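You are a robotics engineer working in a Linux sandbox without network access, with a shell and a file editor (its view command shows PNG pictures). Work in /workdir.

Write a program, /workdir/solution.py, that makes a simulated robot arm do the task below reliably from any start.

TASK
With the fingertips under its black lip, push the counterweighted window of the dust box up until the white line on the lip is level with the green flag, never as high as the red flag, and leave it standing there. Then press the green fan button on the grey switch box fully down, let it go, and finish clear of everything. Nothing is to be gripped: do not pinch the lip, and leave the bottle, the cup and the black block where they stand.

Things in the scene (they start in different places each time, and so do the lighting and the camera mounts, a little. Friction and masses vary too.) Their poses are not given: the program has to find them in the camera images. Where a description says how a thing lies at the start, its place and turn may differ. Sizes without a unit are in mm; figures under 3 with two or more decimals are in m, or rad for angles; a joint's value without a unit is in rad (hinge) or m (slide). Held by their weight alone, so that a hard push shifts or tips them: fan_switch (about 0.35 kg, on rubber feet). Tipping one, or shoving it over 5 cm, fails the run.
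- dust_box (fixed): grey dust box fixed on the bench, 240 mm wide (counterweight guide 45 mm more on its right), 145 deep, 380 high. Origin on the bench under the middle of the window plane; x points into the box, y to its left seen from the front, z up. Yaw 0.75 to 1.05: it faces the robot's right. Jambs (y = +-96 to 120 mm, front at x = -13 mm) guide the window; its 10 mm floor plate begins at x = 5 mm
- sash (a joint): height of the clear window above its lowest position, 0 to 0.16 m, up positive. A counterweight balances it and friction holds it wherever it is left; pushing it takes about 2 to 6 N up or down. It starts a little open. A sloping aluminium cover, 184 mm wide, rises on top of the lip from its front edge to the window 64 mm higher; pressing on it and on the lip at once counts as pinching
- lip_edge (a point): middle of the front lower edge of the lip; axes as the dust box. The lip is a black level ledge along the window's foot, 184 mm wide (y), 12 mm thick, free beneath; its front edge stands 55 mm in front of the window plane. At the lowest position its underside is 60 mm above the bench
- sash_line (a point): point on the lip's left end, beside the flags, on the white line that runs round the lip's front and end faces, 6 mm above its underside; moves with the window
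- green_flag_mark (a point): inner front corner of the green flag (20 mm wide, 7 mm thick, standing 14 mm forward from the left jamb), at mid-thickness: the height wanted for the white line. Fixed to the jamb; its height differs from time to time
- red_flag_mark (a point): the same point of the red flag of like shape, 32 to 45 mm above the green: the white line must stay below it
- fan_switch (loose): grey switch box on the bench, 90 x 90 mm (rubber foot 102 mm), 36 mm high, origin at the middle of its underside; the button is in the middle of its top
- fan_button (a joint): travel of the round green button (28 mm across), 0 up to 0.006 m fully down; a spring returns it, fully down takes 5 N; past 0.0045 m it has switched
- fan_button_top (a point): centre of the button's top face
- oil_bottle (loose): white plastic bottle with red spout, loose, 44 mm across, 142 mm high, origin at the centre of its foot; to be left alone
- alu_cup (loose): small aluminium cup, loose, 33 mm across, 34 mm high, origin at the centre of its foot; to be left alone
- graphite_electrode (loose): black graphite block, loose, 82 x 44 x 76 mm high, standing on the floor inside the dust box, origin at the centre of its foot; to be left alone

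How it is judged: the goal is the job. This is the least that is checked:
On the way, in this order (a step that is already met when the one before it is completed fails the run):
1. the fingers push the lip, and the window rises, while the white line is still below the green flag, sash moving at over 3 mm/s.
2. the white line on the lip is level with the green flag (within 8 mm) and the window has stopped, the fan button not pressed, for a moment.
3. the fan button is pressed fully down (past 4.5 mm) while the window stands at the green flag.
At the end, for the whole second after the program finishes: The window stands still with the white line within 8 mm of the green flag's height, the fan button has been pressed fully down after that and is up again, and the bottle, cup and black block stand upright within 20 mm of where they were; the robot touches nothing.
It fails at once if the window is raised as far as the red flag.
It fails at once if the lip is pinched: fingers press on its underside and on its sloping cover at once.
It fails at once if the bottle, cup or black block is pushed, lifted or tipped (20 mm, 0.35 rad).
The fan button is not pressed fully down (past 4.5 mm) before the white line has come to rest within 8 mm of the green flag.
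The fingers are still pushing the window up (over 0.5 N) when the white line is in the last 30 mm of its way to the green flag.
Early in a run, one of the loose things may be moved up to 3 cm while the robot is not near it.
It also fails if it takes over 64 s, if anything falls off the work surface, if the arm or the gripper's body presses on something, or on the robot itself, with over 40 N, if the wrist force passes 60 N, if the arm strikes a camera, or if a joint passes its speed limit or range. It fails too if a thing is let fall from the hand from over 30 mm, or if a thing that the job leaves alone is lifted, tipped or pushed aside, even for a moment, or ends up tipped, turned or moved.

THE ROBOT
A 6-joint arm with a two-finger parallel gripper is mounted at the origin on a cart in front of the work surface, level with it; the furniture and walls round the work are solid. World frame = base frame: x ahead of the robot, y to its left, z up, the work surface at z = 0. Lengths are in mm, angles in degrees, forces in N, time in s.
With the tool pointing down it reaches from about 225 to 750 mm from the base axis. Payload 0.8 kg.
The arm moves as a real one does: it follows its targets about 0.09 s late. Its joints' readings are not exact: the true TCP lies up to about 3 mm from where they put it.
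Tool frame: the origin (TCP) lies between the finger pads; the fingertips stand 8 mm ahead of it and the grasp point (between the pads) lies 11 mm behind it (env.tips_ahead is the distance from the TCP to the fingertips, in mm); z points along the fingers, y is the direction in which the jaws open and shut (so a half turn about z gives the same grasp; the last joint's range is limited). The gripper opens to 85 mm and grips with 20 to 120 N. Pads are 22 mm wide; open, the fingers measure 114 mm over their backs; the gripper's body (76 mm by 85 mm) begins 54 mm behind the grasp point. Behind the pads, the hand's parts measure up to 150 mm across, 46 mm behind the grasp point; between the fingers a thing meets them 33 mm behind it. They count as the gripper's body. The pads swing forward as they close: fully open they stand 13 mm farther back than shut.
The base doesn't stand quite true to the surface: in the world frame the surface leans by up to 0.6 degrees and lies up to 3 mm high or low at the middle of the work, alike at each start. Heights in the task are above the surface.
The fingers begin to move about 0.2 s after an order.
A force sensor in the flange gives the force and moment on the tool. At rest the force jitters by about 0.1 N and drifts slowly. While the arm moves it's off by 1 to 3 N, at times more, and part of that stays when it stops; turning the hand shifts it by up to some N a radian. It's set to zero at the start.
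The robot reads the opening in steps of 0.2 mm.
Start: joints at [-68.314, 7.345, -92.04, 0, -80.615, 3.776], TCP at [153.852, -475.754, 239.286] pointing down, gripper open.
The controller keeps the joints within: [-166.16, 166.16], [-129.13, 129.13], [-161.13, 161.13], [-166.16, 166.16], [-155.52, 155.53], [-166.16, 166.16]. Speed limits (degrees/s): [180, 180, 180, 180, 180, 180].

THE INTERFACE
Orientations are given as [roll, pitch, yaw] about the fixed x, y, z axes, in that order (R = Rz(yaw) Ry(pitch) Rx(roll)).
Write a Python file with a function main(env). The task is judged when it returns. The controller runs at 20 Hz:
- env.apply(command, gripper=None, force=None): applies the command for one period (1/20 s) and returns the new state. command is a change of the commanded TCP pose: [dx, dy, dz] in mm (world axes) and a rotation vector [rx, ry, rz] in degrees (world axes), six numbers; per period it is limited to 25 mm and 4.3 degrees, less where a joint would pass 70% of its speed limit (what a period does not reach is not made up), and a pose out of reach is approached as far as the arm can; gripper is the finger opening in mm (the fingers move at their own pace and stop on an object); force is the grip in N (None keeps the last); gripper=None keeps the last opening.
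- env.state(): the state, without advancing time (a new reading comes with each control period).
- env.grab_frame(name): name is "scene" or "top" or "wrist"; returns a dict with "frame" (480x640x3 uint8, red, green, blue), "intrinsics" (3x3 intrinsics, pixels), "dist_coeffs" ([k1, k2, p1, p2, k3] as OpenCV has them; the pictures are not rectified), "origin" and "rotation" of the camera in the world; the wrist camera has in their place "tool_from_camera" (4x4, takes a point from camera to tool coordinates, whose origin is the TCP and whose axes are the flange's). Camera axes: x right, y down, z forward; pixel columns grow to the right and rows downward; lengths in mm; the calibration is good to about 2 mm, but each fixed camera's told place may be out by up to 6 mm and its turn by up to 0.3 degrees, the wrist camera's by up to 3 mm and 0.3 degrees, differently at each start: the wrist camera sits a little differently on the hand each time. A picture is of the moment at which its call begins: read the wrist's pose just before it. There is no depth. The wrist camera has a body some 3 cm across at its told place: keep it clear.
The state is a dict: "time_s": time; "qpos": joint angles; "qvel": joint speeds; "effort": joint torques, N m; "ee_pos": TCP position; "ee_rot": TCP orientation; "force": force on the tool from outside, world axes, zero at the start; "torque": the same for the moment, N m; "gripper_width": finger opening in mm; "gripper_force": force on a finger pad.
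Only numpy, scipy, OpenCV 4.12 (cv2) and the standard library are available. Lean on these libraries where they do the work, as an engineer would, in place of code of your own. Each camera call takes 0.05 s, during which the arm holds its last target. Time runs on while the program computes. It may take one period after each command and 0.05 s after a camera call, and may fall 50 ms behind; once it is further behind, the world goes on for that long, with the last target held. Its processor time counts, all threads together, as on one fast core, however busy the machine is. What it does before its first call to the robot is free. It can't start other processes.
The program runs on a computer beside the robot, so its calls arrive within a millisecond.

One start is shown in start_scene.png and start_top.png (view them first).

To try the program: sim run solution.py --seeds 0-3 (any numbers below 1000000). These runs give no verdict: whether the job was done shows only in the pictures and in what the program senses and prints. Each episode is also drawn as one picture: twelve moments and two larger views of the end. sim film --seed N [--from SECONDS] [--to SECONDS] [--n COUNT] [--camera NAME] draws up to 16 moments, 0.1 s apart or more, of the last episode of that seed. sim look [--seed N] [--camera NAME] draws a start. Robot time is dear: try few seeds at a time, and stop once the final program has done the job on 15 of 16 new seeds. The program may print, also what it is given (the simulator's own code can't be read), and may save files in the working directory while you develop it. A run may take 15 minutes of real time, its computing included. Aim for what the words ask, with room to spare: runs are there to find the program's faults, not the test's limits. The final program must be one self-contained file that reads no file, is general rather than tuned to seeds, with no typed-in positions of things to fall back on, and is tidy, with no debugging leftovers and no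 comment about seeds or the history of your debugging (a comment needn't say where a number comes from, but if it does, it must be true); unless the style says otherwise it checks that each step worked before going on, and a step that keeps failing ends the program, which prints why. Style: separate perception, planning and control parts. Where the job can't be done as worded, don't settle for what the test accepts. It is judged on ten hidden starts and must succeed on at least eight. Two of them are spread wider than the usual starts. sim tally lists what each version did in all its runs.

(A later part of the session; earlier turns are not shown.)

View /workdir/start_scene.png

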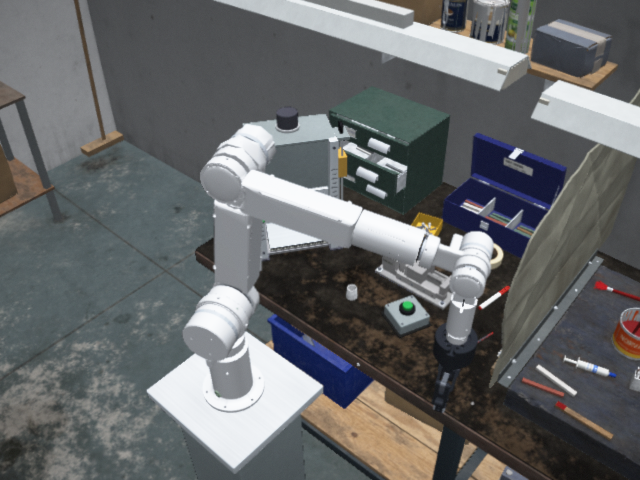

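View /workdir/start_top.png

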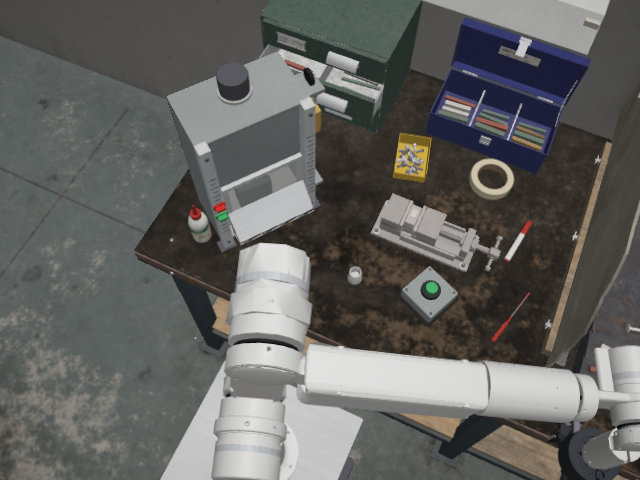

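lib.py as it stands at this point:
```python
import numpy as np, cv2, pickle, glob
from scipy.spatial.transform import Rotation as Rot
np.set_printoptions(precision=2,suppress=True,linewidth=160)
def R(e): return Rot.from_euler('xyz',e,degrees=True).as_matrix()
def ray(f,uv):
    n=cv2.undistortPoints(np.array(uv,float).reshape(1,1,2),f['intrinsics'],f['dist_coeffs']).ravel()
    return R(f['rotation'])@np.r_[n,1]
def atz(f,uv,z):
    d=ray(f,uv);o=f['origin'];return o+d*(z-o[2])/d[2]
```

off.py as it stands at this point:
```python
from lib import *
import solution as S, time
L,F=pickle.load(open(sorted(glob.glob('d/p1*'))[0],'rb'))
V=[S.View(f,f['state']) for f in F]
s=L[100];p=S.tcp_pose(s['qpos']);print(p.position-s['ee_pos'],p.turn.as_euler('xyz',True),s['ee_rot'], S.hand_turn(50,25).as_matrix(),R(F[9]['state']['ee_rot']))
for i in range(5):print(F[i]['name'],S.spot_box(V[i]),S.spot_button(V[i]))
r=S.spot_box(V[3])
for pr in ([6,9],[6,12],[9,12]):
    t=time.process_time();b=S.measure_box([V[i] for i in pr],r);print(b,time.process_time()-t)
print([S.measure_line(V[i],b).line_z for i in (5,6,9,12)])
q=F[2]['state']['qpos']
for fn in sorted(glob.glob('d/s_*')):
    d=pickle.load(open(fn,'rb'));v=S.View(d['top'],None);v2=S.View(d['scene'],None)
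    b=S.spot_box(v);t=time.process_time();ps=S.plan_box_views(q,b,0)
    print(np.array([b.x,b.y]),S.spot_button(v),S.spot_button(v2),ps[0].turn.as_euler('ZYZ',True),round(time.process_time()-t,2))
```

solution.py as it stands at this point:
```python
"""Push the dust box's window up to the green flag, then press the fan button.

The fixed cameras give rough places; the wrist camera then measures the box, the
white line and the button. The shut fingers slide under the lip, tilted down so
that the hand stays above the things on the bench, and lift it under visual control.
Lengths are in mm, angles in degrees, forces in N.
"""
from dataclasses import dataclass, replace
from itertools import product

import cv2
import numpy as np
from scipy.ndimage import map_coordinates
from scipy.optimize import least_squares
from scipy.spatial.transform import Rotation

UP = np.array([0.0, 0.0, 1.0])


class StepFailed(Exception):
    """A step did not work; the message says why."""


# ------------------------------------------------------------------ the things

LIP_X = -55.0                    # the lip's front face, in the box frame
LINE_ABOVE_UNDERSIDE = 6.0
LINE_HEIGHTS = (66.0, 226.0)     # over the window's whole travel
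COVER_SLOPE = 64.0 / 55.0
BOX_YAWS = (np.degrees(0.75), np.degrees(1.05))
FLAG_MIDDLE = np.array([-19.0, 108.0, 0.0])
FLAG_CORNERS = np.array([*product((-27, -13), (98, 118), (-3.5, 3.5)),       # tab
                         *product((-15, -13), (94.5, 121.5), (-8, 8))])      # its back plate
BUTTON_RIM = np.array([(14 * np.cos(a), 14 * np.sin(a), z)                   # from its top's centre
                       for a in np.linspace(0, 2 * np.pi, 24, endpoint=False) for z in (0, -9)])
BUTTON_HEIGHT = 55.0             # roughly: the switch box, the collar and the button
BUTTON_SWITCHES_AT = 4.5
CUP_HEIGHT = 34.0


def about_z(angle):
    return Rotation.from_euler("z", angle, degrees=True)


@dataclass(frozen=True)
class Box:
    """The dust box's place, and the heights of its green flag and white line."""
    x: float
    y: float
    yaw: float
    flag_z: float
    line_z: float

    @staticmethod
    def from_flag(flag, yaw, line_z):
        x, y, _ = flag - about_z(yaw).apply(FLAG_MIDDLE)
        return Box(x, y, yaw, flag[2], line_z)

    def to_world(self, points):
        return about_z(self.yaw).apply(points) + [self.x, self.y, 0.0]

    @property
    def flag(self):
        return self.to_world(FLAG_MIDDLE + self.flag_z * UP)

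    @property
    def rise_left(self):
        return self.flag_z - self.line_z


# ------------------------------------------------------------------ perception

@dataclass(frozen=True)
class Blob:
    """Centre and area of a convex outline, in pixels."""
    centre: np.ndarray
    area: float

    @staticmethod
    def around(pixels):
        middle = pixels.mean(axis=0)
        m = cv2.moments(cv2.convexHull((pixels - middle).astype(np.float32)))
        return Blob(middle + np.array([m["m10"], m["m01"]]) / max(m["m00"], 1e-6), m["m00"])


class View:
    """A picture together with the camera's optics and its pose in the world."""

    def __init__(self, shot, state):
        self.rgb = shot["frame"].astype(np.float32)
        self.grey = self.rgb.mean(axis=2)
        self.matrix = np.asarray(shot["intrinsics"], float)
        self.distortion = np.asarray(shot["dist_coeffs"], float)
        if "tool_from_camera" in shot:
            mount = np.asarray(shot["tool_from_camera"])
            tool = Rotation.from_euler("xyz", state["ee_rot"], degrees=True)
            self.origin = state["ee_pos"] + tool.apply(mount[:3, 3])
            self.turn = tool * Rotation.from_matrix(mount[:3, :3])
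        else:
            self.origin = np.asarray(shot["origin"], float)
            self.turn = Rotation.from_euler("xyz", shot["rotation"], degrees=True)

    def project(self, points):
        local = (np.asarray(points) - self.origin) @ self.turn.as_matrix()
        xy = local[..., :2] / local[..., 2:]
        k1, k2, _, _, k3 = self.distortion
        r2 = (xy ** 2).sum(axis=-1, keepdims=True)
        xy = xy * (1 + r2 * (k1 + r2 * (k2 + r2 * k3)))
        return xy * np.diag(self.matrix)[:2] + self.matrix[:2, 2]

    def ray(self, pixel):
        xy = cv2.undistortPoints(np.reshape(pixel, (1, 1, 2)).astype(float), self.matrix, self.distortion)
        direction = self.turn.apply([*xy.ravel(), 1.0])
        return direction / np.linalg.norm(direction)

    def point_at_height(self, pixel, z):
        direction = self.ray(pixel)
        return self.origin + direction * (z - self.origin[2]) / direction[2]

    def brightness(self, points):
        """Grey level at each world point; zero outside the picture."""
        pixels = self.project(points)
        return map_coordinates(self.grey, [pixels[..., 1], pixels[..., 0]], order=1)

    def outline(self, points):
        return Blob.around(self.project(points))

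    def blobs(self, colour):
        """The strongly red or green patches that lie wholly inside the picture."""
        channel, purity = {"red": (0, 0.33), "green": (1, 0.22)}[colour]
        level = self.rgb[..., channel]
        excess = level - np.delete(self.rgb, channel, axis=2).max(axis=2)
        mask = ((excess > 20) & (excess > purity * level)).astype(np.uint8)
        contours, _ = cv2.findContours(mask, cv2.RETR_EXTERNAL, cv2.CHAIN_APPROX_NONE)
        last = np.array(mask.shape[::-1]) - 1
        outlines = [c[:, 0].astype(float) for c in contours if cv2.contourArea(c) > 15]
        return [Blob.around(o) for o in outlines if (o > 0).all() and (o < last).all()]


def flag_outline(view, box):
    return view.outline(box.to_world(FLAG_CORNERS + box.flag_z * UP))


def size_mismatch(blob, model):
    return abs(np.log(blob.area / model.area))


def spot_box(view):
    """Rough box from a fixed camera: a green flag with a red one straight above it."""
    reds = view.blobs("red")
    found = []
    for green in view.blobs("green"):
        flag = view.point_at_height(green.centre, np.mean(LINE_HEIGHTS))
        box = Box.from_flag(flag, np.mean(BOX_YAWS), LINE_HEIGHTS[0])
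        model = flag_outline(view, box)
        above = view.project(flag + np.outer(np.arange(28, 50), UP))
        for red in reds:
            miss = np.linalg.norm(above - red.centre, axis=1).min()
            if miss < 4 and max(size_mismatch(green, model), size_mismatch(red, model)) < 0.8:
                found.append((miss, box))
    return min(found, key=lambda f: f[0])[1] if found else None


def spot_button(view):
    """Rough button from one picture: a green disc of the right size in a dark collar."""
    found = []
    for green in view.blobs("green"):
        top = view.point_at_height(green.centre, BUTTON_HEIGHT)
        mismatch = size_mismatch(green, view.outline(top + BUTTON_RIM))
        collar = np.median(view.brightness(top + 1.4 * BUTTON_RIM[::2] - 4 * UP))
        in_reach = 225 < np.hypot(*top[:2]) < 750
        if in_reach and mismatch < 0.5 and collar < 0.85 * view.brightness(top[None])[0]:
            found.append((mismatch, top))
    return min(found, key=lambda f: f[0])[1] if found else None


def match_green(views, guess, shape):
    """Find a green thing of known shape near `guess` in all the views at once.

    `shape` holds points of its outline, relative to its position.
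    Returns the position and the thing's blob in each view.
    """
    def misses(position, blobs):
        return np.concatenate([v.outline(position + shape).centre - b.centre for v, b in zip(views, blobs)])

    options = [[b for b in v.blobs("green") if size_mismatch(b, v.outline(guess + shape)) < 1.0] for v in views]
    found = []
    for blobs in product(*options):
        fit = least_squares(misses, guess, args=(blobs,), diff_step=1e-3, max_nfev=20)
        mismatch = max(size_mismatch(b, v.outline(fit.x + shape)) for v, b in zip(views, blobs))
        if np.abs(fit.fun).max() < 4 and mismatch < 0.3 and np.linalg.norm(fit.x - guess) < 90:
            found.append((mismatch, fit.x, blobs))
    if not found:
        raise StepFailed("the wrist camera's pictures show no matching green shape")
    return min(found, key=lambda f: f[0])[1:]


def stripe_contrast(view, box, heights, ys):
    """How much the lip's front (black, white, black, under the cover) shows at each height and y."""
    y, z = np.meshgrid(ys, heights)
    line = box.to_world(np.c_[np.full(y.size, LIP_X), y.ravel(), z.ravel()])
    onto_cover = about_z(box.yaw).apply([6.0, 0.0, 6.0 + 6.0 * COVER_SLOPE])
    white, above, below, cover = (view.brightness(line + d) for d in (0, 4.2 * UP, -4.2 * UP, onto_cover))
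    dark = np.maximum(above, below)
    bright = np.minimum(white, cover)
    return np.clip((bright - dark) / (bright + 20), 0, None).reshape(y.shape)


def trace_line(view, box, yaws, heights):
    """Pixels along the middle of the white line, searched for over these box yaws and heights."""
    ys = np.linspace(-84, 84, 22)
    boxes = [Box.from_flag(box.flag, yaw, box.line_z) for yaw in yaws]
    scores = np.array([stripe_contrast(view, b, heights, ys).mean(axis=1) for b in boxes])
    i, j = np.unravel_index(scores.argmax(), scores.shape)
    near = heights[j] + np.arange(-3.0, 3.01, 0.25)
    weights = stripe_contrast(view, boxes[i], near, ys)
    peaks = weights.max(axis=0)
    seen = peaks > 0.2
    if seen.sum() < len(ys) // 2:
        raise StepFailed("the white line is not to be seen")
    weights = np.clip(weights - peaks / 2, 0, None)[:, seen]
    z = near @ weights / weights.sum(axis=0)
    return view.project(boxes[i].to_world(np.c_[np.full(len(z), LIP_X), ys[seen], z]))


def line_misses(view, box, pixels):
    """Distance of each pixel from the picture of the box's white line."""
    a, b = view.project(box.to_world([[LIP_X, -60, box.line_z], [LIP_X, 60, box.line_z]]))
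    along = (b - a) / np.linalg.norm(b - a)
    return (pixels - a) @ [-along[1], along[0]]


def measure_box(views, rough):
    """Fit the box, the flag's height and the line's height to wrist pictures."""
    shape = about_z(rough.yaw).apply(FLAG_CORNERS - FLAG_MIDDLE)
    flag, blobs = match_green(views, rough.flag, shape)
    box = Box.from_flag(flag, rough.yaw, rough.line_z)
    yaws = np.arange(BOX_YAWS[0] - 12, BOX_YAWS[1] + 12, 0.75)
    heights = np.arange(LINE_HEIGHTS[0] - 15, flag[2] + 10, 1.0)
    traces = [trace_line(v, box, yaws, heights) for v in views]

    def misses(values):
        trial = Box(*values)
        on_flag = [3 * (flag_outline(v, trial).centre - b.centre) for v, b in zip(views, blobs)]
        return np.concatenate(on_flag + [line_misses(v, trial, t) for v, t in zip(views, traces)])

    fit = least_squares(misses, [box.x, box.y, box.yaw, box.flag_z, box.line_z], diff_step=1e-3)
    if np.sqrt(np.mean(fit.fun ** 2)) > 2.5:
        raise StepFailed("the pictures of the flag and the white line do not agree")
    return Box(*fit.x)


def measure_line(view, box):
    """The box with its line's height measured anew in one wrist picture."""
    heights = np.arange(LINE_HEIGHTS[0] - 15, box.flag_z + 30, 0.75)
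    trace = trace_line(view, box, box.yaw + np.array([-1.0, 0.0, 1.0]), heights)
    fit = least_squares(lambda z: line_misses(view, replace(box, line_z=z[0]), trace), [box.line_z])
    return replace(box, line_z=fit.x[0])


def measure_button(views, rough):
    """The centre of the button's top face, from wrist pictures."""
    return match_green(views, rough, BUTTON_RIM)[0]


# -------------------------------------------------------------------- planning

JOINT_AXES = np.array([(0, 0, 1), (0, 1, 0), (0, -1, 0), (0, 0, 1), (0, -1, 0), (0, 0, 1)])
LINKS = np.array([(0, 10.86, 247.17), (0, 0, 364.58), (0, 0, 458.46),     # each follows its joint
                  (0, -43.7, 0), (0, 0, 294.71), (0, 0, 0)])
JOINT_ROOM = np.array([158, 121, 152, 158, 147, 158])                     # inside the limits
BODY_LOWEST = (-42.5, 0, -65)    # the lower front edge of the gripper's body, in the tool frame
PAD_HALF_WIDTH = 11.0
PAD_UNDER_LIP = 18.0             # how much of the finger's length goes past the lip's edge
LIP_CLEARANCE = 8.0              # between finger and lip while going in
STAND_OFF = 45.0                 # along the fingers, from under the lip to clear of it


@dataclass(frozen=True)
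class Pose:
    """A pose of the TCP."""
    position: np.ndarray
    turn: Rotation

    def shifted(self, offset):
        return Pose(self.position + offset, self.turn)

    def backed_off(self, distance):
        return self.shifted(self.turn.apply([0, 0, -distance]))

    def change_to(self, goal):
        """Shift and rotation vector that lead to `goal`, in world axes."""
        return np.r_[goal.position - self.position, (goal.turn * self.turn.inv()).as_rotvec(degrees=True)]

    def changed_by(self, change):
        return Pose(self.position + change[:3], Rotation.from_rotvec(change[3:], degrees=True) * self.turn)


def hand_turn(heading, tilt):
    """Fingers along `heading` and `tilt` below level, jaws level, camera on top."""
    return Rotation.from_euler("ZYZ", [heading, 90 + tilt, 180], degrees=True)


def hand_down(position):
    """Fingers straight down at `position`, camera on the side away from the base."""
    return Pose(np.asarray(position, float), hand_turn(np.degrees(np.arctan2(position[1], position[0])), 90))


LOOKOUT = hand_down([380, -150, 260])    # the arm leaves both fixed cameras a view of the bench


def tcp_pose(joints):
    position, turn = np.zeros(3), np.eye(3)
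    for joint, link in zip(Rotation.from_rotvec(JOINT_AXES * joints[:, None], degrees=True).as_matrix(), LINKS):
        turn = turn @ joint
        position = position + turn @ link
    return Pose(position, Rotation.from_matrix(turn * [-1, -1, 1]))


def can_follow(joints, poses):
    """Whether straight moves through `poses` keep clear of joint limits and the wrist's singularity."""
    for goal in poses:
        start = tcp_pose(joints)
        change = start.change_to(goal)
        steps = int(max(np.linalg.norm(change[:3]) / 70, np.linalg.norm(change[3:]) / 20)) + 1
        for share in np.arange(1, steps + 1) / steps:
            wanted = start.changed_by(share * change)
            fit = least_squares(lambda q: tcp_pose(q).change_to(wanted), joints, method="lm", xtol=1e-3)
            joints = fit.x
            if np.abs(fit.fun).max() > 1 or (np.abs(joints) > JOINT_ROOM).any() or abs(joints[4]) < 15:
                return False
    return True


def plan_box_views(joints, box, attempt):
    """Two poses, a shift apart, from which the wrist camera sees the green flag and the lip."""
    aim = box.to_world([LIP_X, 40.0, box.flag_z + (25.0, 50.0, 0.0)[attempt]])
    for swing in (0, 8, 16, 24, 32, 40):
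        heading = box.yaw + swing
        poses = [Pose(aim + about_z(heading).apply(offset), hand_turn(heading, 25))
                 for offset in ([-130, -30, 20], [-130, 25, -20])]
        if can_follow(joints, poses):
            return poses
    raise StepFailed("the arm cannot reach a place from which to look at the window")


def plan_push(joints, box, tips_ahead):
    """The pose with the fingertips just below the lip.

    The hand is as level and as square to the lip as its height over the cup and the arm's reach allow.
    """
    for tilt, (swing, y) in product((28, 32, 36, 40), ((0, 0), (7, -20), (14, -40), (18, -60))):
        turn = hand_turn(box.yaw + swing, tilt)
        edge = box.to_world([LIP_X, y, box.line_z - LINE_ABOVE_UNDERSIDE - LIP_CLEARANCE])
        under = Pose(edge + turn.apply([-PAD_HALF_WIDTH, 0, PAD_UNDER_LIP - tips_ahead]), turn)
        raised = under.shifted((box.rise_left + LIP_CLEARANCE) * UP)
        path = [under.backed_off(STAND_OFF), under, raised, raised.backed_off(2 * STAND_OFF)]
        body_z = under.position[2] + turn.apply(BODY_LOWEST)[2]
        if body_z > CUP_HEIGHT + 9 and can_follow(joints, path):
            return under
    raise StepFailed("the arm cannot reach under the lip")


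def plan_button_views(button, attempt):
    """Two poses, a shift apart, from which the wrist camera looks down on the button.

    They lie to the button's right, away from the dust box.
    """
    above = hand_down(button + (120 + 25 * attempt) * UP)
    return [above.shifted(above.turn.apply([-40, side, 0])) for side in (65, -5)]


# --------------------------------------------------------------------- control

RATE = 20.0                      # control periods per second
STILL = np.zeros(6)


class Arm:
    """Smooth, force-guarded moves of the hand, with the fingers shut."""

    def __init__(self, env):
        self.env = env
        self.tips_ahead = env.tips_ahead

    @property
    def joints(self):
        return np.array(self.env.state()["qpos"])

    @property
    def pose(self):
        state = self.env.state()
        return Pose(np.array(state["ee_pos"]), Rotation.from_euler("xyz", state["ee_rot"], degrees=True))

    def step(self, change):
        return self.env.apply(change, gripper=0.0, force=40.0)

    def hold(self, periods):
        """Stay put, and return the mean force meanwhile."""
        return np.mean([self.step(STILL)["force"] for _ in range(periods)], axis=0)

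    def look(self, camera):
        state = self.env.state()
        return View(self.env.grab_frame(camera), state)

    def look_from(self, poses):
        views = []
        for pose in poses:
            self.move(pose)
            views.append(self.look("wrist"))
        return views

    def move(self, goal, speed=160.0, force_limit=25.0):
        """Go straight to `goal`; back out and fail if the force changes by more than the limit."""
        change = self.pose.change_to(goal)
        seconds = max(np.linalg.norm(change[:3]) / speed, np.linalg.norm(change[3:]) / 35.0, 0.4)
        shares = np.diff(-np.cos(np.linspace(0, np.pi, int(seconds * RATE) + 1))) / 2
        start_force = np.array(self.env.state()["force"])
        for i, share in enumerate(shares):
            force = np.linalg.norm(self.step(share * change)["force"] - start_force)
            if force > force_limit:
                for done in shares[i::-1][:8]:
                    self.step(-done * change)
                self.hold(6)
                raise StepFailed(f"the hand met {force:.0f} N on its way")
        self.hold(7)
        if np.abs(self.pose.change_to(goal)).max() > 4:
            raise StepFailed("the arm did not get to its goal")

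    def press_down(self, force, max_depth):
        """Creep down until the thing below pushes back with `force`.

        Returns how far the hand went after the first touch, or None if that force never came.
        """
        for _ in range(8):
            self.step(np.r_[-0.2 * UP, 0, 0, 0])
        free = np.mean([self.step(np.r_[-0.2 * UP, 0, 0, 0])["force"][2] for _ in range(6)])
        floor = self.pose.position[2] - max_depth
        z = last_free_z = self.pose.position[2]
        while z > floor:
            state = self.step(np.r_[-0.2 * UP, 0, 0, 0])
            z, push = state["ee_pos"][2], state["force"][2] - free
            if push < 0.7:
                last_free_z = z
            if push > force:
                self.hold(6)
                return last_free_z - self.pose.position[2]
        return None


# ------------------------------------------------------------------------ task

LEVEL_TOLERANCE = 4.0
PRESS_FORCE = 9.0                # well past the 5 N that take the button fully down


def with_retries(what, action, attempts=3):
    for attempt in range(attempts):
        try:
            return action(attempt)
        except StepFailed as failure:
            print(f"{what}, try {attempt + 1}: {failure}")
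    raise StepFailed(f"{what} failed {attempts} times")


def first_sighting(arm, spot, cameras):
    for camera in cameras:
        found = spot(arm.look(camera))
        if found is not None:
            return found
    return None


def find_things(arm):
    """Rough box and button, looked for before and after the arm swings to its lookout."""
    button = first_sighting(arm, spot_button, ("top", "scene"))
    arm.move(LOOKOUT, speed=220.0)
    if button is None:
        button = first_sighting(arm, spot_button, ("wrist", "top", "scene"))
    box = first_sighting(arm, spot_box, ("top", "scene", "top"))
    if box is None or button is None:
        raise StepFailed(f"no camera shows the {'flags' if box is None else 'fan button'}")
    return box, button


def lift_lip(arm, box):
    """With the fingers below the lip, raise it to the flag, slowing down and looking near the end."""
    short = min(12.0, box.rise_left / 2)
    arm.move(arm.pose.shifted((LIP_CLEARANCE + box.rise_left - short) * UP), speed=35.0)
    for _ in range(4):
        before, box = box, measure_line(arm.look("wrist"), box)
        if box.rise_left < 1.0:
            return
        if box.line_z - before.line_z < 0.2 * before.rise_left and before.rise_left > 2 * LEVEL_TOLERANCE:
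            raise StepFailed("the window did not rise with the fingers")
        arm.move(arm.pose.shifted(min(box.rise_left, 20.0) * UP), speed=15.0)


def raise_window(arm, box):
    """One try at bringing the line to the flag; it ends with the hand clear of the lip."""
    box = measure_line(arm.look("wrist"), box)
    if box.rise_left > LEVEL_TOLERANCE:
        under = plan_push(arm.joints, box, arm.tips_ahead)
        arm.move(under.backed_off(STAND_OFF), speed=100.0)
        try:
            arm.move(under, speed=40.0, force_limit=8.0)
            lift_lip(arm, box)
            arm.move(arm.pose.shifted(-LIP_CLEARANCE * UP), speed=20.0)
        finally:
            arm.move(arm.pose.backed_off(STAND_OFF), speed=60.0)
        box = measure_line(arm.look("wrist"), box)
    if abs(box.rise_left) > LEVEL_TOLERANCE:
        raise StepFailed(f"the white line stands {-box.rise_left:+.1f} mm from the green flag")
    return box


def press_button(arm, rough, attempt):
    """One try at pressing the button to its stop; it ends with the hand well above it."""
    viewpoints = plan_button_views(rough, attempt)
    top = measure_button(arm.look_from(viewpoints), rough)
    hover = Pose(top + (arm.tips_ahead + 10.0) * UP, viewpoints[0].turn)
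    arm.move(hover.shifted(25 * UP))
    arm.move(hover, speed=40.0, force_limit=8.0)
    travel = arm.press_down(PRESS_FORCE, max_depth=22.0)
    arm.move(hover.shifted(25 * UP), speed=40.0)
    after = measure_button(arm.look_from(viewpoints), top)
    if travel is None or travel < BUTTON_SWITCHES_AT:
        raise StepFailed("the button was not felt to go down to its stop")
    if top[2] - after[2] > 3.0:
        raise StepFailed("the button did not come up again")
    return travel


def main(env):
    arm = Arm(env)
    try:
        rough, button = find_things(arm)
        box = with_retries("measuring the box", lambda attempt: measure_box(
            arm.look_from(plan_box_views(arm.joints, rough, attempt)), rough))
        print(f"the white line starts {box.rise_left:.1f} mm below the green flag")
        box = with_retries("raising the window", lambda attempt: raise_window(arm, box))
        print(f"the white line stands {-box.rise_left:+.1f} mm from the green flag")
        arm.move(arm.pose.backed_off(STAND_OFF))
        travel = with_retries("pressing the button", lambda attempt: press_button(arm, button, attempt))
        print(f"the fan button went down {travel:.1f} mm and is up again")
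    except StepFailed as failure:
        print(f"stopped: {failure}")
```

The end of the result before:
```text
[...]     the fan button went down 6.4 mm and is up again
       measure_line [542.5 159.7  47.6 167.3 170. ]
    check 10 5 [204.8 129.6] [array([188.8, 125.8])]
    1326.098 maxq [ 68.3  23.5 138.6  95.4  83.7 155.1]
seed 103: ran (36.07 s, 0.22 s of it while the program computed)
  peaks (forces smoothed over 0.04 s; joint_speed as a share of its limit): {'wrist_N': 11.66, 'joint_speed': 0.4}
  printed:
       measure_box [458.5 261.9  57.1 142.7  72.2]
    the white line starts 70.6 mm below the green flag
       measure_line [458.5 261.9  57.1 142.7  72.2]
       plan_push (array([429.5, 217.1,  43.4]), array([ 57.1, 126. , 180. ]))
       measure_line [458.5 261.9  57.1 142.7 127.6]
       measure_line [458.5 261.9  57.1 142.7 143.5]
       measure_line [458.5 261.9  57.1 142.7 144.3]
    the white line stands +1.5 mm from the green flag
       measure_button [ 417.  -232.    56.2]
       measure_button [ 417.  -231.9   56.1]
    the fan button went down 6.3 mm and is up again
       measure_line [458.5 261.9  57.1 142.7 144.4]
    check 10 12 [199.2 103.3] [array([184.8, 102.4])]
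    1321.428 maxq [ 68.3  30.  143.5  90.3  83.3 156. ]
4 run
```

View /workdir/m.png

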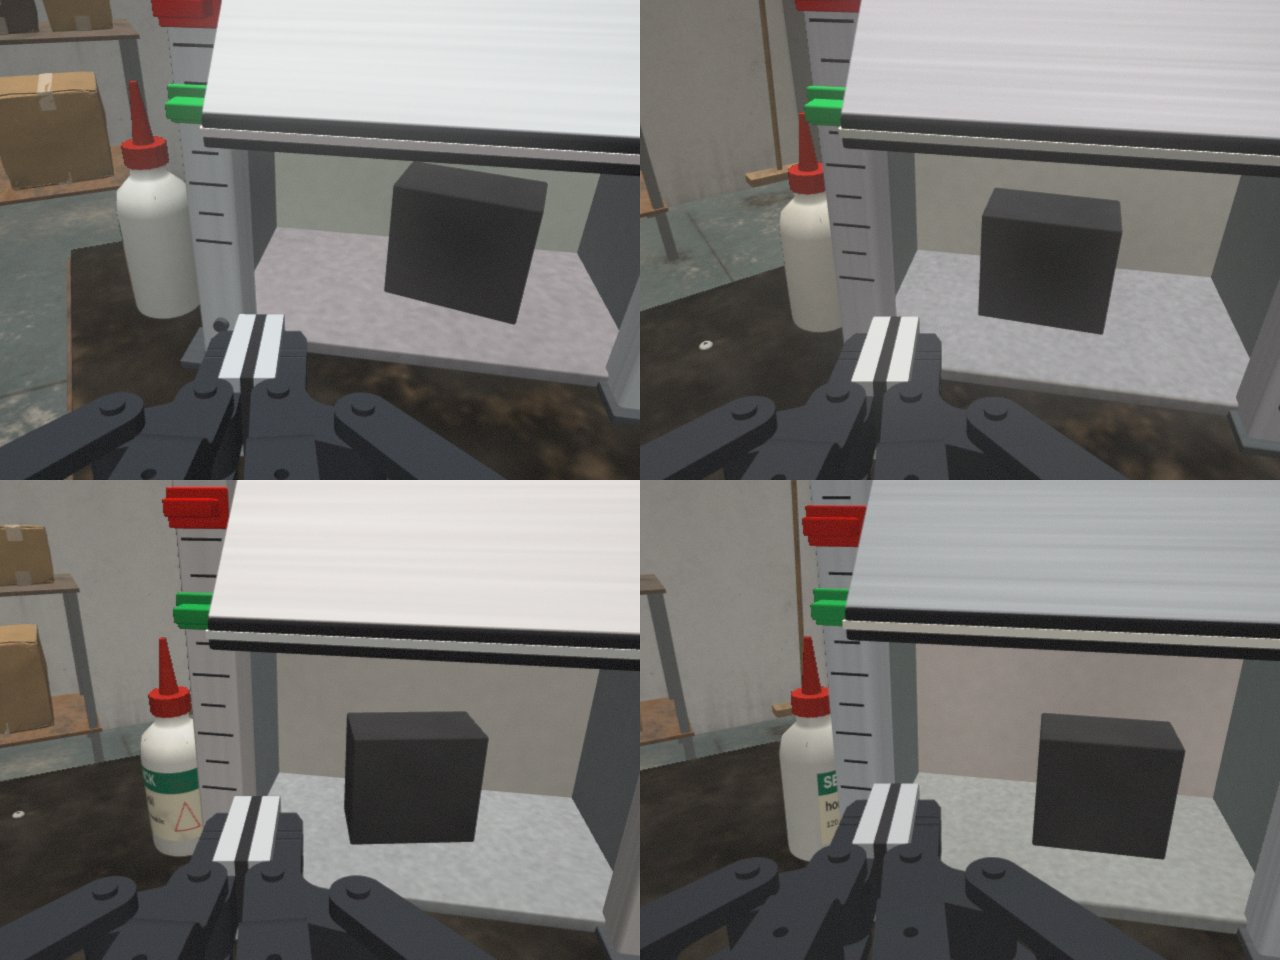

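```bash
cd /workdir; python3 - <<'E'
s=open('solution.py').read()
a=s.index('        local = (np.asarray(points)');b=s.index('    def ray(')
s=s[:a]+'''        local = self.turn.apply(points - self.origin, inverse=True)
        return cv2.projectPoints(local, np.zeros(3), np.zeros(3), self.matrix, self.distortion)[0][:, 0]

'''+s[b:]
s=s.replace("[pixels[..., 1], pixels[..., 0]]","pixels.T[::-1]").replace("LEVEL_TOLERANCE = 4.0","LEVEL_TOLERANCE = 5.0")
s=s.replace('''        if box.line_z - before.line_z < 0.2 * before.rise_left and before.rise_left > 2 * LEVEL_TOLERANCE:
''','''        if before.rise_left > 2 * LEVEL_TOLERANCE and box.rise_left > 0.8 * before.rise_left:
''')
open('solution.py','w').write(s)
E
cat > rob.py <<'E'
from lib import *
import solution as S,time
rng=np.random.default_rng(0)
for fn in sorted(glob.glob('d/r_*')):
    L,F=pickle.load(open(fn,'rb'));row=[];t=time.process_time()
    for g,h,tint in [(1,0,1),(.5,0,1),(1.5,0,1),(.8,45,1),(1,0,np.array([1.15,1,.85])),(1,0,np.array([.85,1,1.15]))]:
        V=[S.View({**f,'frame':np.clip(f['frame']*g*tint+h+rng.normal(0,2,f['frame'].shape),0,255)},f['state']) for f in F]
        W=[v for v,f in zip(V,F) if f['name']=='wrist']
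        try:
            bt=S.spot_button(V[0]);r=S.spot_box(V[1]);assert bt is not None and r is not None,('rough',bt,r)
            b=S.measure_box(W[:2],r);l=[S.measure_line(w,b).rise_left for w in W[4:6]];k=S.measure_button(W[6:8],bt)
            row.append(f'{b.rise_left:.1f}/{l[0]:.1f}/{l[1]:.1f}/{k[2]:.1f}')
        except Exception as e: row.append(repr(e))
    print(fn,row,round(time.process_time()-t,1))
E
OMP_NUM_THREADS=1 python3 rob.py
```

```text
d/r_1299.523.pkl ['55.7/-0.8/-1.7/54.6', '55.8/-0.7/-1.6/54.8', '55.8/-0.8/-1.7/54.6', '55.7/-0.9/-1.7/54.6', '55.7/-0.9/-1.8/54.5', '55.7/-0.9/-1.7/54.6'] 3.5
d/r_1299.594.pkl ['84.8/-0.6/-1.2/57.2', '84.9/-0.6/-1.1/57.4', '84.8/-0.5/-1.1/57.1', '84.8/-0.6/-1.2/57.2', '84.8/-0.5/-1.0/57.2', '84.8/-0.6/-1.2/57.2'] 3.9
d/r_1305.859.pkl ['72.4/-0.7/-0.7/56.6', 'StepFailed("the wrist camera\'s pictures show no matching green shape")', '72.4/-0.6/-0.7/56.5', '72.5/-0.6/-0.6/56.3', '72.4/-0.7/-0.7/56.4', '72.5/-0.6/-0.6/56.2'] 3.5
d/r_1316.694.pkl ['86.3/-0.7/-1.6/56.5', 'StepFailed("the wrist camera\'s pictures show no matching green shape")', '86.3/-0.8/-1.7/56.5', '86.3/-0.6/-1.7/56.6', '86.2/-0.7/-1.7/56.4', '86.3/-0.7/-1.6/56.8'] 3.5
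d/r_1321.428.pkl ['70.6/-0.8/-1.5/56.1', 'StepFailed("the wrist camera\'s pictures show no matching green shape")', '70.6/-0.5/-1.4/56.1', '70.8/-0.7/-1.4/56.4', '70.7/-0.6/-1.4/56.3', '70.4/-1.4/-1.9/56.3'] 3.2
d/r_1324.495.pkl ['73.3/-0.5/-1.0/57.5', 'StepFailed("the wrist camera\'s pictures show no matching green shape")', '73.2/-0.6/-1.1/57.5', '73.2/-0.7/-1.2/58.0', '73.2/-0.6/-1.1/57.8', '73.3/-0.6/-1.1/57.9'] 3.5
d/r_1326.098.pkl ['86.5/-0.5/-1.0/53.7', '86.7/-0.2/-0.8/53.8', '86.7/-0.1/-0.7/53.7', '86.5/-0.5/-1.1/53.6', '86.5/-0.5/-1.1/53.5', '86.4/-0.6/-1.1/53.6'] 3.8
d/r_1333.906.pkl ['92.8/-0.4/-0.2/56.2', '93.1/-0.0/0.2/56.4', '92.9/-0.4/-0.1/56.1', '93.1/0.1/0.1/56.3', '93.0/-0.1/0.0/56.3', '93.0/-0.1/0.0/56.3'] 3.9
d/r_1334.856.pkl ['92.6/0.8/-0.4/55.5', '92.3/-0.3/-1.2/55.5', '92.7/0.8/-0.4/55.3', '92.2/-0.5/-1.3/55.5', '92.3/-0.1/-1.1/55.4', '92.2/-0.3/-1.2/55.5'] 3.9
```

```bash
cd /workdir; sed -i 's/(excess > 20)/(excess > 10)/; s/(1, 0.22)/(1, 0.2)/' solution.py; OMP_NUM_THREADS=1 python3 rob.py; OMP_NUM_THREADS=1 python3 off.py | tail -16 | cut -c1-75
python3 -c "
from lib import *
L,F=pickle.load(open('d/r_1334.856.pkl','rb'));W=[f['frame'] for f in F if f['name']=='wrist'][:2]
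o=[]
for im in W:
    r,g,b=im.astype(float).transpose(2,0,1);e=g-np.maximum(r,b);m=im.copy();m[(e>10)&(e>.2*g)]=(255,0,255);o.append(np.vstack([im,m])[:,:,::-1])
cv2.imwrite('m.png',np.hstack(o))"
```

View /workdir/m.png

```text
d/r_1299.523.pkl ['55.7/-0.8/-1.7/54.6', '55.8/-0.8/-1.7/54.7', '55.8/-0.7/-1.6/54.7', '55.7/-0.9/-1.8/54.5', '55.7/-0.9/-1.8/54.5', '55.8/-0.8/-1.7/54.6'] 3.6
d/r_1299.594.pkl ['84.8/-0.5/-1.1/57.1', '84.7/-0.6/-1.2/56.8', '84.9/-0.5/-1.0/57.3', '84.8/-0.6/-1.2/57.0', '84.9/-0.4/-1.0/57.2', '84.8/-0.6/-1.2/57.2'] 3.9
d/r_1305.859.pkl ['72.4/-0.7/-0.7/56.6', '72.5/-0.6/-0.6/56.4', '72.4/-0.7/-0.7/56.6', '72.4/-0.7/-0.7/56.4', '72.4/-0.7/-0.7/56.4', '72.3/-0.8/-0.8/56.3'] 3.9
d/r_1316.694.pkl ['86.3/-0.7/-1.7/56.5', '86.3/-0.6/-1.6/56.8', '86.3/-0.8/-1.7/56.4', '86.3/-0.6/-1.7/56.8', '86.2/-0.7/-1.7/56.3', '86.3/-0.7/-1.6/56.5'] 3.9
d/r_1321.428.pkl ['70.6/-0.7/-1.5/56.1', '70.6/-0.5/-1.4/56.4', '70.7/-0.3/-1.3/56.1', '70.5/-0.9/-1.6/56.4', '70.7/-0.4/-1.3/56.2', '70.5/-1.3/-1.8/56.3'] 3.7
d/r_1324.495.pkl ['73.4/-0.5/-0.9/57.4', '73.2/-0.7/-1.1/57.6', '73.3/-0.5/-1.0/57.6', '73.2/-0.6/-1.1/57.9', '73.3/-0.5/-1.0/57.8', '73.3/-0.6/-1.1/57.8'] 4.1
d/r_1326.098.pkl ['86.7/-0.1/-0.8/53.8', '86.6/-0.4/-1.0/53.5', '86.6/-0.3/-0.9/53.8', '86.5/-0.6/-1.1/53.6', '86.5/-0.5/-1.1/53.6', '86.5/-0.5/-1.1/53.5'] 4.1
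d/r_1333.906.pkl ['92.9/-0.1/0.0/56.2', '92.8/-0.4/-0.3/56.1', '93.0/-0.1/0.0/56.1', '93.1/0.1/0.1/56.2', '92.9/-0.1/0.0/56.3', '93.0/-0.0/0.1/56.2'] 4.1
d/r_1334.856.pkl ['92.5/0.5/-0.6/55.5', '92.6/0.7/-0.5/55.6', '92.6/0.7/-0.5/55.5', '92.1/-0.5/-1.4/55.4', '92.2/-0.1/-1.1/55.3', '92.2/-0.5/-1.3/55.5'] 4.2
[505.25 193.87] [ 440.77 -114.2    55.  ] [ 445.91 -112.95   55.  ] [ 51.57
[490.29 215.53] [ 464.38 -149.71   55.  ] [ 457.91 -158.     55.  ] [ 51.57
[410.99 252.23] [ 426.74 -203.62   55.  ] [ 424.76 -206.67   55.  ] [ 67.57
[504.81 257.15] [ 426.56 -210.05   55.  ] [ 428.31 -209.57   55.  ] [ 59.57
[418.25 262.74] [ 381.64 -181.9    55.  ] [ 385.57 -187.67   55.  ] [ 67.57
[544.79 223.2 ] [ 471.39 -107.32   55.  ] [ 461.63 -111.31   55.  ] [ 51.57
[549.08 236.73] [ 437.07 -161.56   55.  ] [ 438.92 -172.58   55.  ] [ 51.57
[450.7  295.59] [452.74 -33.55  55.  ] [456.51 -42.16  55.  ] [ 67.57 115. 
[534.2 237.4] [ 372.89 -259.2    55.  ] [ 376.71 -258.09   55.  ] [ 51.57 1
[519.01 172.88] [ 465.35 -141.29   55.  ] [ 450.23 -150.2    55.  ] [ 51.57
[500.77 191.31] [ 409.21 -163.65   55.  ] [ 407.93 -157.03   55.  ] [ 51.57
[467.78 187.46] [ 451.89 -190.31   55.  ] [ 450.25 -198.48   55.  ] [ 59.57
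[541.35 268.61] [ 364.93 -212.73   55.  ] [ 367.09 -204.68   55.  ] [ 51.57
[536.25 230.92] [ 386.61 -231.45   55.  ] [ 392.83 -227.97   55.  ] [ 51.57
[518.52 263.22] [ 426.88 -216.58   55.  ] [ 415.67 -213.81   55.  ] [ 51.57
[529.21 158.84] [ 468.46 -160.68   55.  ] [ 466.01 -161.11   55.  ] [ 51.57
```

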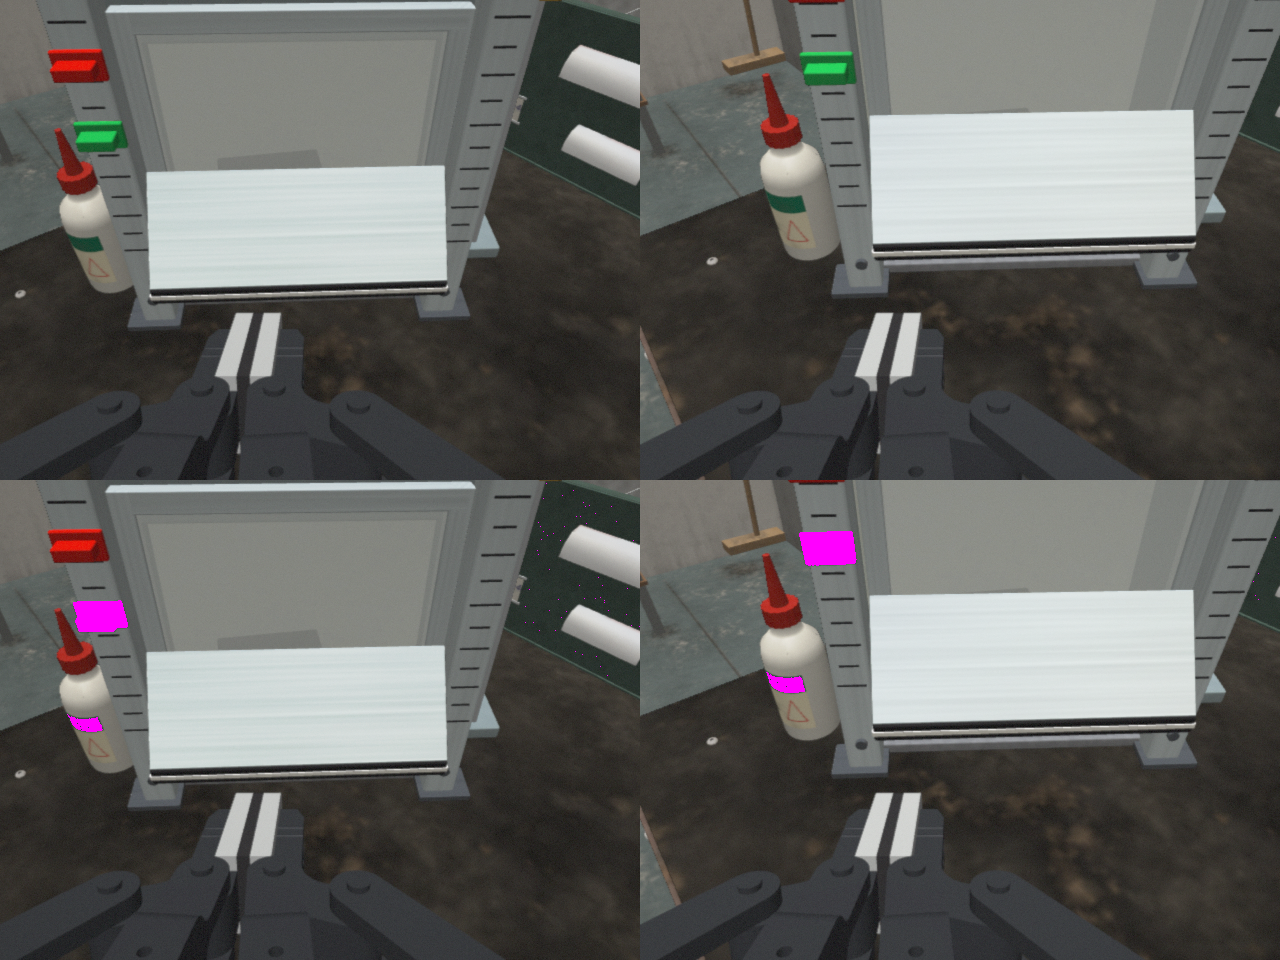

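```bash
cd /workdir; sim run solution.py --seeds 200-207
```

```text
seed 200: ran (30.05 s, 0.25 s of it while the program computed)
  peaks (forces smoothed over 0.04 s; joint_speed as a share of its limit): {'wrist_N': 11.78, 'joint_speed': 0.42}
  printed:
    the white line starts 90.2 mm below the green flag
    the white line stands +1.7 mm from the green flag
    the fan button went down 6.2 mm and is up again
seed 201: ran (31.22 s, 0.12 s of it while the program computed)
  peaks (forces smoothed over 0.04 s; joint_speed as a share of its limit): {'wrist_N': 11.68, 'joint_speed': 0.43}
  printed:
    the white line starts 73.0 mm below the green flag
    the white line stands +2.9 mm from the green flag
    the fan button went down 6.2 mm and is up again
seed 202: ran (30.22 s, 0.33 s of it while the program computed)
  peaks (forces smoothed over 0.04 s; joint_speed as a share of its limit): {'wrist_N': 11.69, 'joint_speed': 0.44}
  printed:
    the white line starts 79.9 mm below the green flag
    the white line stands +1.8 mm from the green flag
    the fan button went down 6.2 mm and is up again
seed 203: ran (29.3 s, 0.3 s of it while the program computed)
  peaks (forces smoothed over 0.04 s; joint_speed as a share of its limit): {'wrist_N': 11.69, 'joint_speed': 0.4}
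  printed:
    the white line starts 76.2 mm below the green flag
    the white line stands +0.9 mm from the green flag
    the fan button went down 6.2 mm and is up again
seed 204: ran (29.12 s, 0.22 s of it while the program computed)
  peaks (forces smoothed over 0.04 s; joint_speed as a share of its limit): {'wrist_N': 10.93, 'joint_speed': 0.45}
  printed:
    the white line starts 69.6 mm below the green flag
    the white line stands +1.9 mm from the green flag
    the fan button went down 6.3 mm and is up again
seed 205: ran (29.67 s, 0.32 s of it while the program computed)
  peaks (forces smoothed over 0.04 s; joint_speed as a share of its limit): {'wrist_N': 11.94, 'joint_speed': 0.46}
  printed:
    the white line starts 77.7 mm below the green flag
    the white line stands +0.9 mm from the green flag
    the fan button went down 6.2 mm and is up again
seed 206: ran (29.82 s, 0.27 s of it while the program computed)
  peaks (forces smoothed over 0.04 s; joint_speed as a share of its limit): {'wrist_N': 11.84, 'joint_speed': 0.46}
  printed:
    the white line starts 81.5 mm below the green flag
    the white line stands +0.7 mm from the green flag
    the fan button went down 6.3 mm and is up again
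seed 207: ran (30.62 s, 0.28 s of it while the program computed)
  peaks (forces smoothed over 0.04 s; joint_speed as a share of its limit): {'wrist_N': 11.27, 'joint_speed': 0.42}
  printed:
    the white line starts 89.2 mm below the green flag
    the white line stands +1.1 mm from the green flag
    the fan button went down 6.4 mm and is up again
seed 200 drawn, picture: /workdir/pics/film_36_200.png
seed 201 drawn, picture: /workdir/pics/film_36_201.png
seed 202 drawn, picture: /workdir/pics/film_36_202.png
seed 203 drawn, picture: /workdir/pics/film_36_203.png
seed 204 drawn, picture: /workdir/pics/film_36_204.png
seed 205 drawn, picture: /workdir/pics/film_36_205.png
seed 206 drawn, picture: /workdir/pics/film_36_206.png
seed 207 drawn, picture: /workdir/pics/film_36_207.png
8 run
```

```bash
cd /workdir; sim run solution.py --seeds 208-215 | grep -v printed
cat > cmp.py <<'E'
from lib import *
import subprocess,re
T=[]
for s in range(200,216):
    p=re.search(r'/\S+png',subprocess.run(f'sim look --seed {s} --camera top',shell=True,capture_output=True,text=True).stdout)[0]
    a=cv2.resize(cv2.imread(p),(600,450));b=cv2.imread(sorted(glob.glob(f'pics/film_*_{s}.png'))[-1])[-450:,600:]
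    T.append(np.hstack([a[110:340,150:400],b[110:340,150:400]]))
cv2.imwrite('m.png',np.vstack([np.hstack(T[i:i+4]) for i in range(0,16,4)]))
E
python3 cmp.py; sim tally
```

View /workdir/m.png

```text
seed 208: ran (31.27 s, 0.47 s of it while the program computed)
  peaks (forces smoothed over 0.04 s; joint_speed as a share of its limit): {'wrist_N': 12.35, 'joint_speed': 0.45}
    the white line starts 104.5 mm below the green flag
    the white line stands +2.1 mm from the green flag
    the fan button went down 6.3 mm and is up again
seed 209: ran (30.88 s, 0.38 s of it while the program computed)
  peaks (forces smoothed over 0.04 s; joint_speed as a share of its limit): {'wrist_N': 11.5, 'joint_speed': 0.39}
    the white line starts 99.9 mm below the green flag
    the white line stands +2.3 mm from the green flag
    the fan button went down 6.2 mm and is up again
seed 210: ran (30.27 s, 0.37 s of it while the program computed)
  peaks (forces smoothed over 0.04 s; joint_speed as a share of its limit): {'wrist_N': 11.14, 'joint_speed': 0.4}
    the white line starts 63.0 mm below the green flag
    the white line stands +1.6 mm from the green flag
    the fan button went down 6.2 mm and is up again
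seed 211: ran (30.44 s, 0.44 s of it while the program computed)
  peaks (forces smoothed over 0.04 s; joint_speed as a share of its limit): {'wrist_N': 11.84, 'joint_speed': 0.47}
    the white line starts 94.9 mm below the green flag
    the white line stands +0.9 mm from the green flag
    the fan button went down 6.3 mm and is up again
seed 212: ran (30.77 s, 0.17 s of it while the program computed)
  peaks (forces smoothed over 0.04 s; joint_speed as a share of its limit): {'wrist_N': 10.75, 'joint_speed': 0.46}
    the white line starts 95.1 mm below the green flag
    the white line stands +0.1 mm from the green flag
    the fan button went down 6.4 mm and is up again
seed 213: ran (30.72 s, 0.28 s of it while the program computed)
  peaks (forces smoothed over 0.04 s; joint_speed as a share of its limit): {'wrist_N': 11.15, 'joint_speed': 0.45}
    the white line starts 97.5 mm below the green flag
    the white line stands +2.7 mm from the green flag
    the fan button went down 6.3 mm and is up again
seed 214: ran (30.18 s, 0.28 s of it while the program computed)
  peaks (forces smoothed over 0.04 s; joint_speed as a share of its limit): {'wrist_N': 10.91, 'joint_speed': 0.45}
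    the white line starts 86.0 mm below the green flag
    the white line stands +0.6 mm from the green flag
    the fan button went down 6.2 mm and is up again
seed 215: ran (29.39 s, 0.24 s of it while the program computed)
  peaks (forces smoothed over 0.04 s; joint_speed as a share of its limit): {'wrist_N': 11.89, 'joint_speed': 0.45}
    the white line starts 82.3 mm below the green flag
    the white line stands -0.4 mm from the green flag
    the fan button went down 6.4 mm and is up again
seed 208 drawn, picture: /workdir/pics/film_44_208.png
seed 209 drawn, picture: /workdir/pics/film_44_209.png
seed 210 drawn, picture: /workdir/pics/film_44_210.png
seed 211 drawn, picture: /workdir/pics/film_44_211.png
seed 212 drawn, picture: /workdir/pics/film_44_212.png
seed 213 drawn, picture: /workdir/pics/film_44_213.png
seed 214 drawn, picture: /workdir/pics/film_44_214.png
seed 215 drawn, picture: /workdir/pics/film_44_215.png
8 run
version 1, p0.py: 2 runs, on seeds 0-1; peak wrist force 0 N, highest fall 0 mm, largest shift of a thing to be left alone 0 mm
version 2, p1.py: 1 runs, on seeds 0; peak wrist force 2 N, highest fall 0 mm, largest shift of a thing to be left alone 0 mm
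version 3, p0.py: 16 runs, on seeds 10-25; peak wrist force 0 N, highest fall 0 mm, largest shift of a thing to be left alone 0 mm
version 4, dev.py: 1 runs, on seeds 0; peak wrist force 11 N, highest fall 0 mm, largest shift of a thing to be left alone 0 mm
version 5, dev.py: 4 runs, on seeds 11,14,18,22; peak wrist force 12 N, highest fall 0 mm, largest shift of a thing to be left alone 0 mm
version 6, dev.py: 4 runs, on seeds 100-103; peak wrist force 12 N, highest fall 0 mm, largest shift of a thing to be left alone 0 mm
version 7, solution.py as it stands: 16 runs, on seeds 200-215; peak wrist force 12 N, highest fall 0 mm, largest shift of a thing to be left alone 0 mm
```

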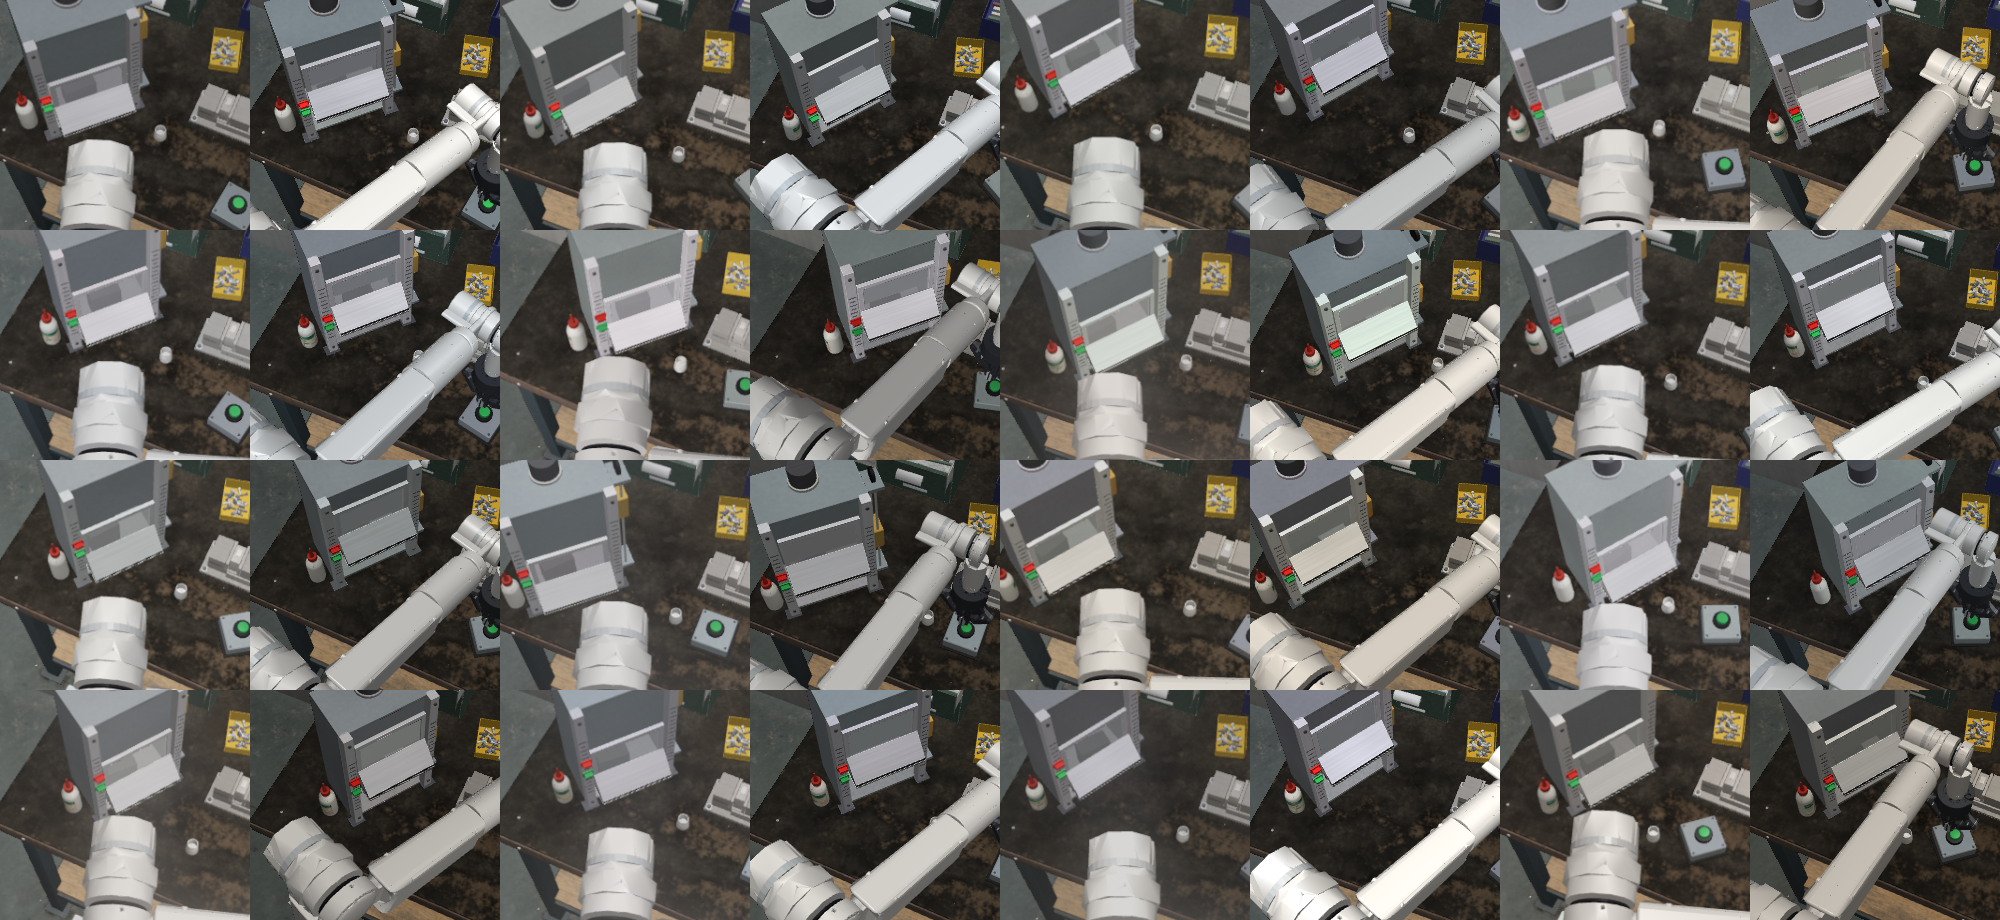

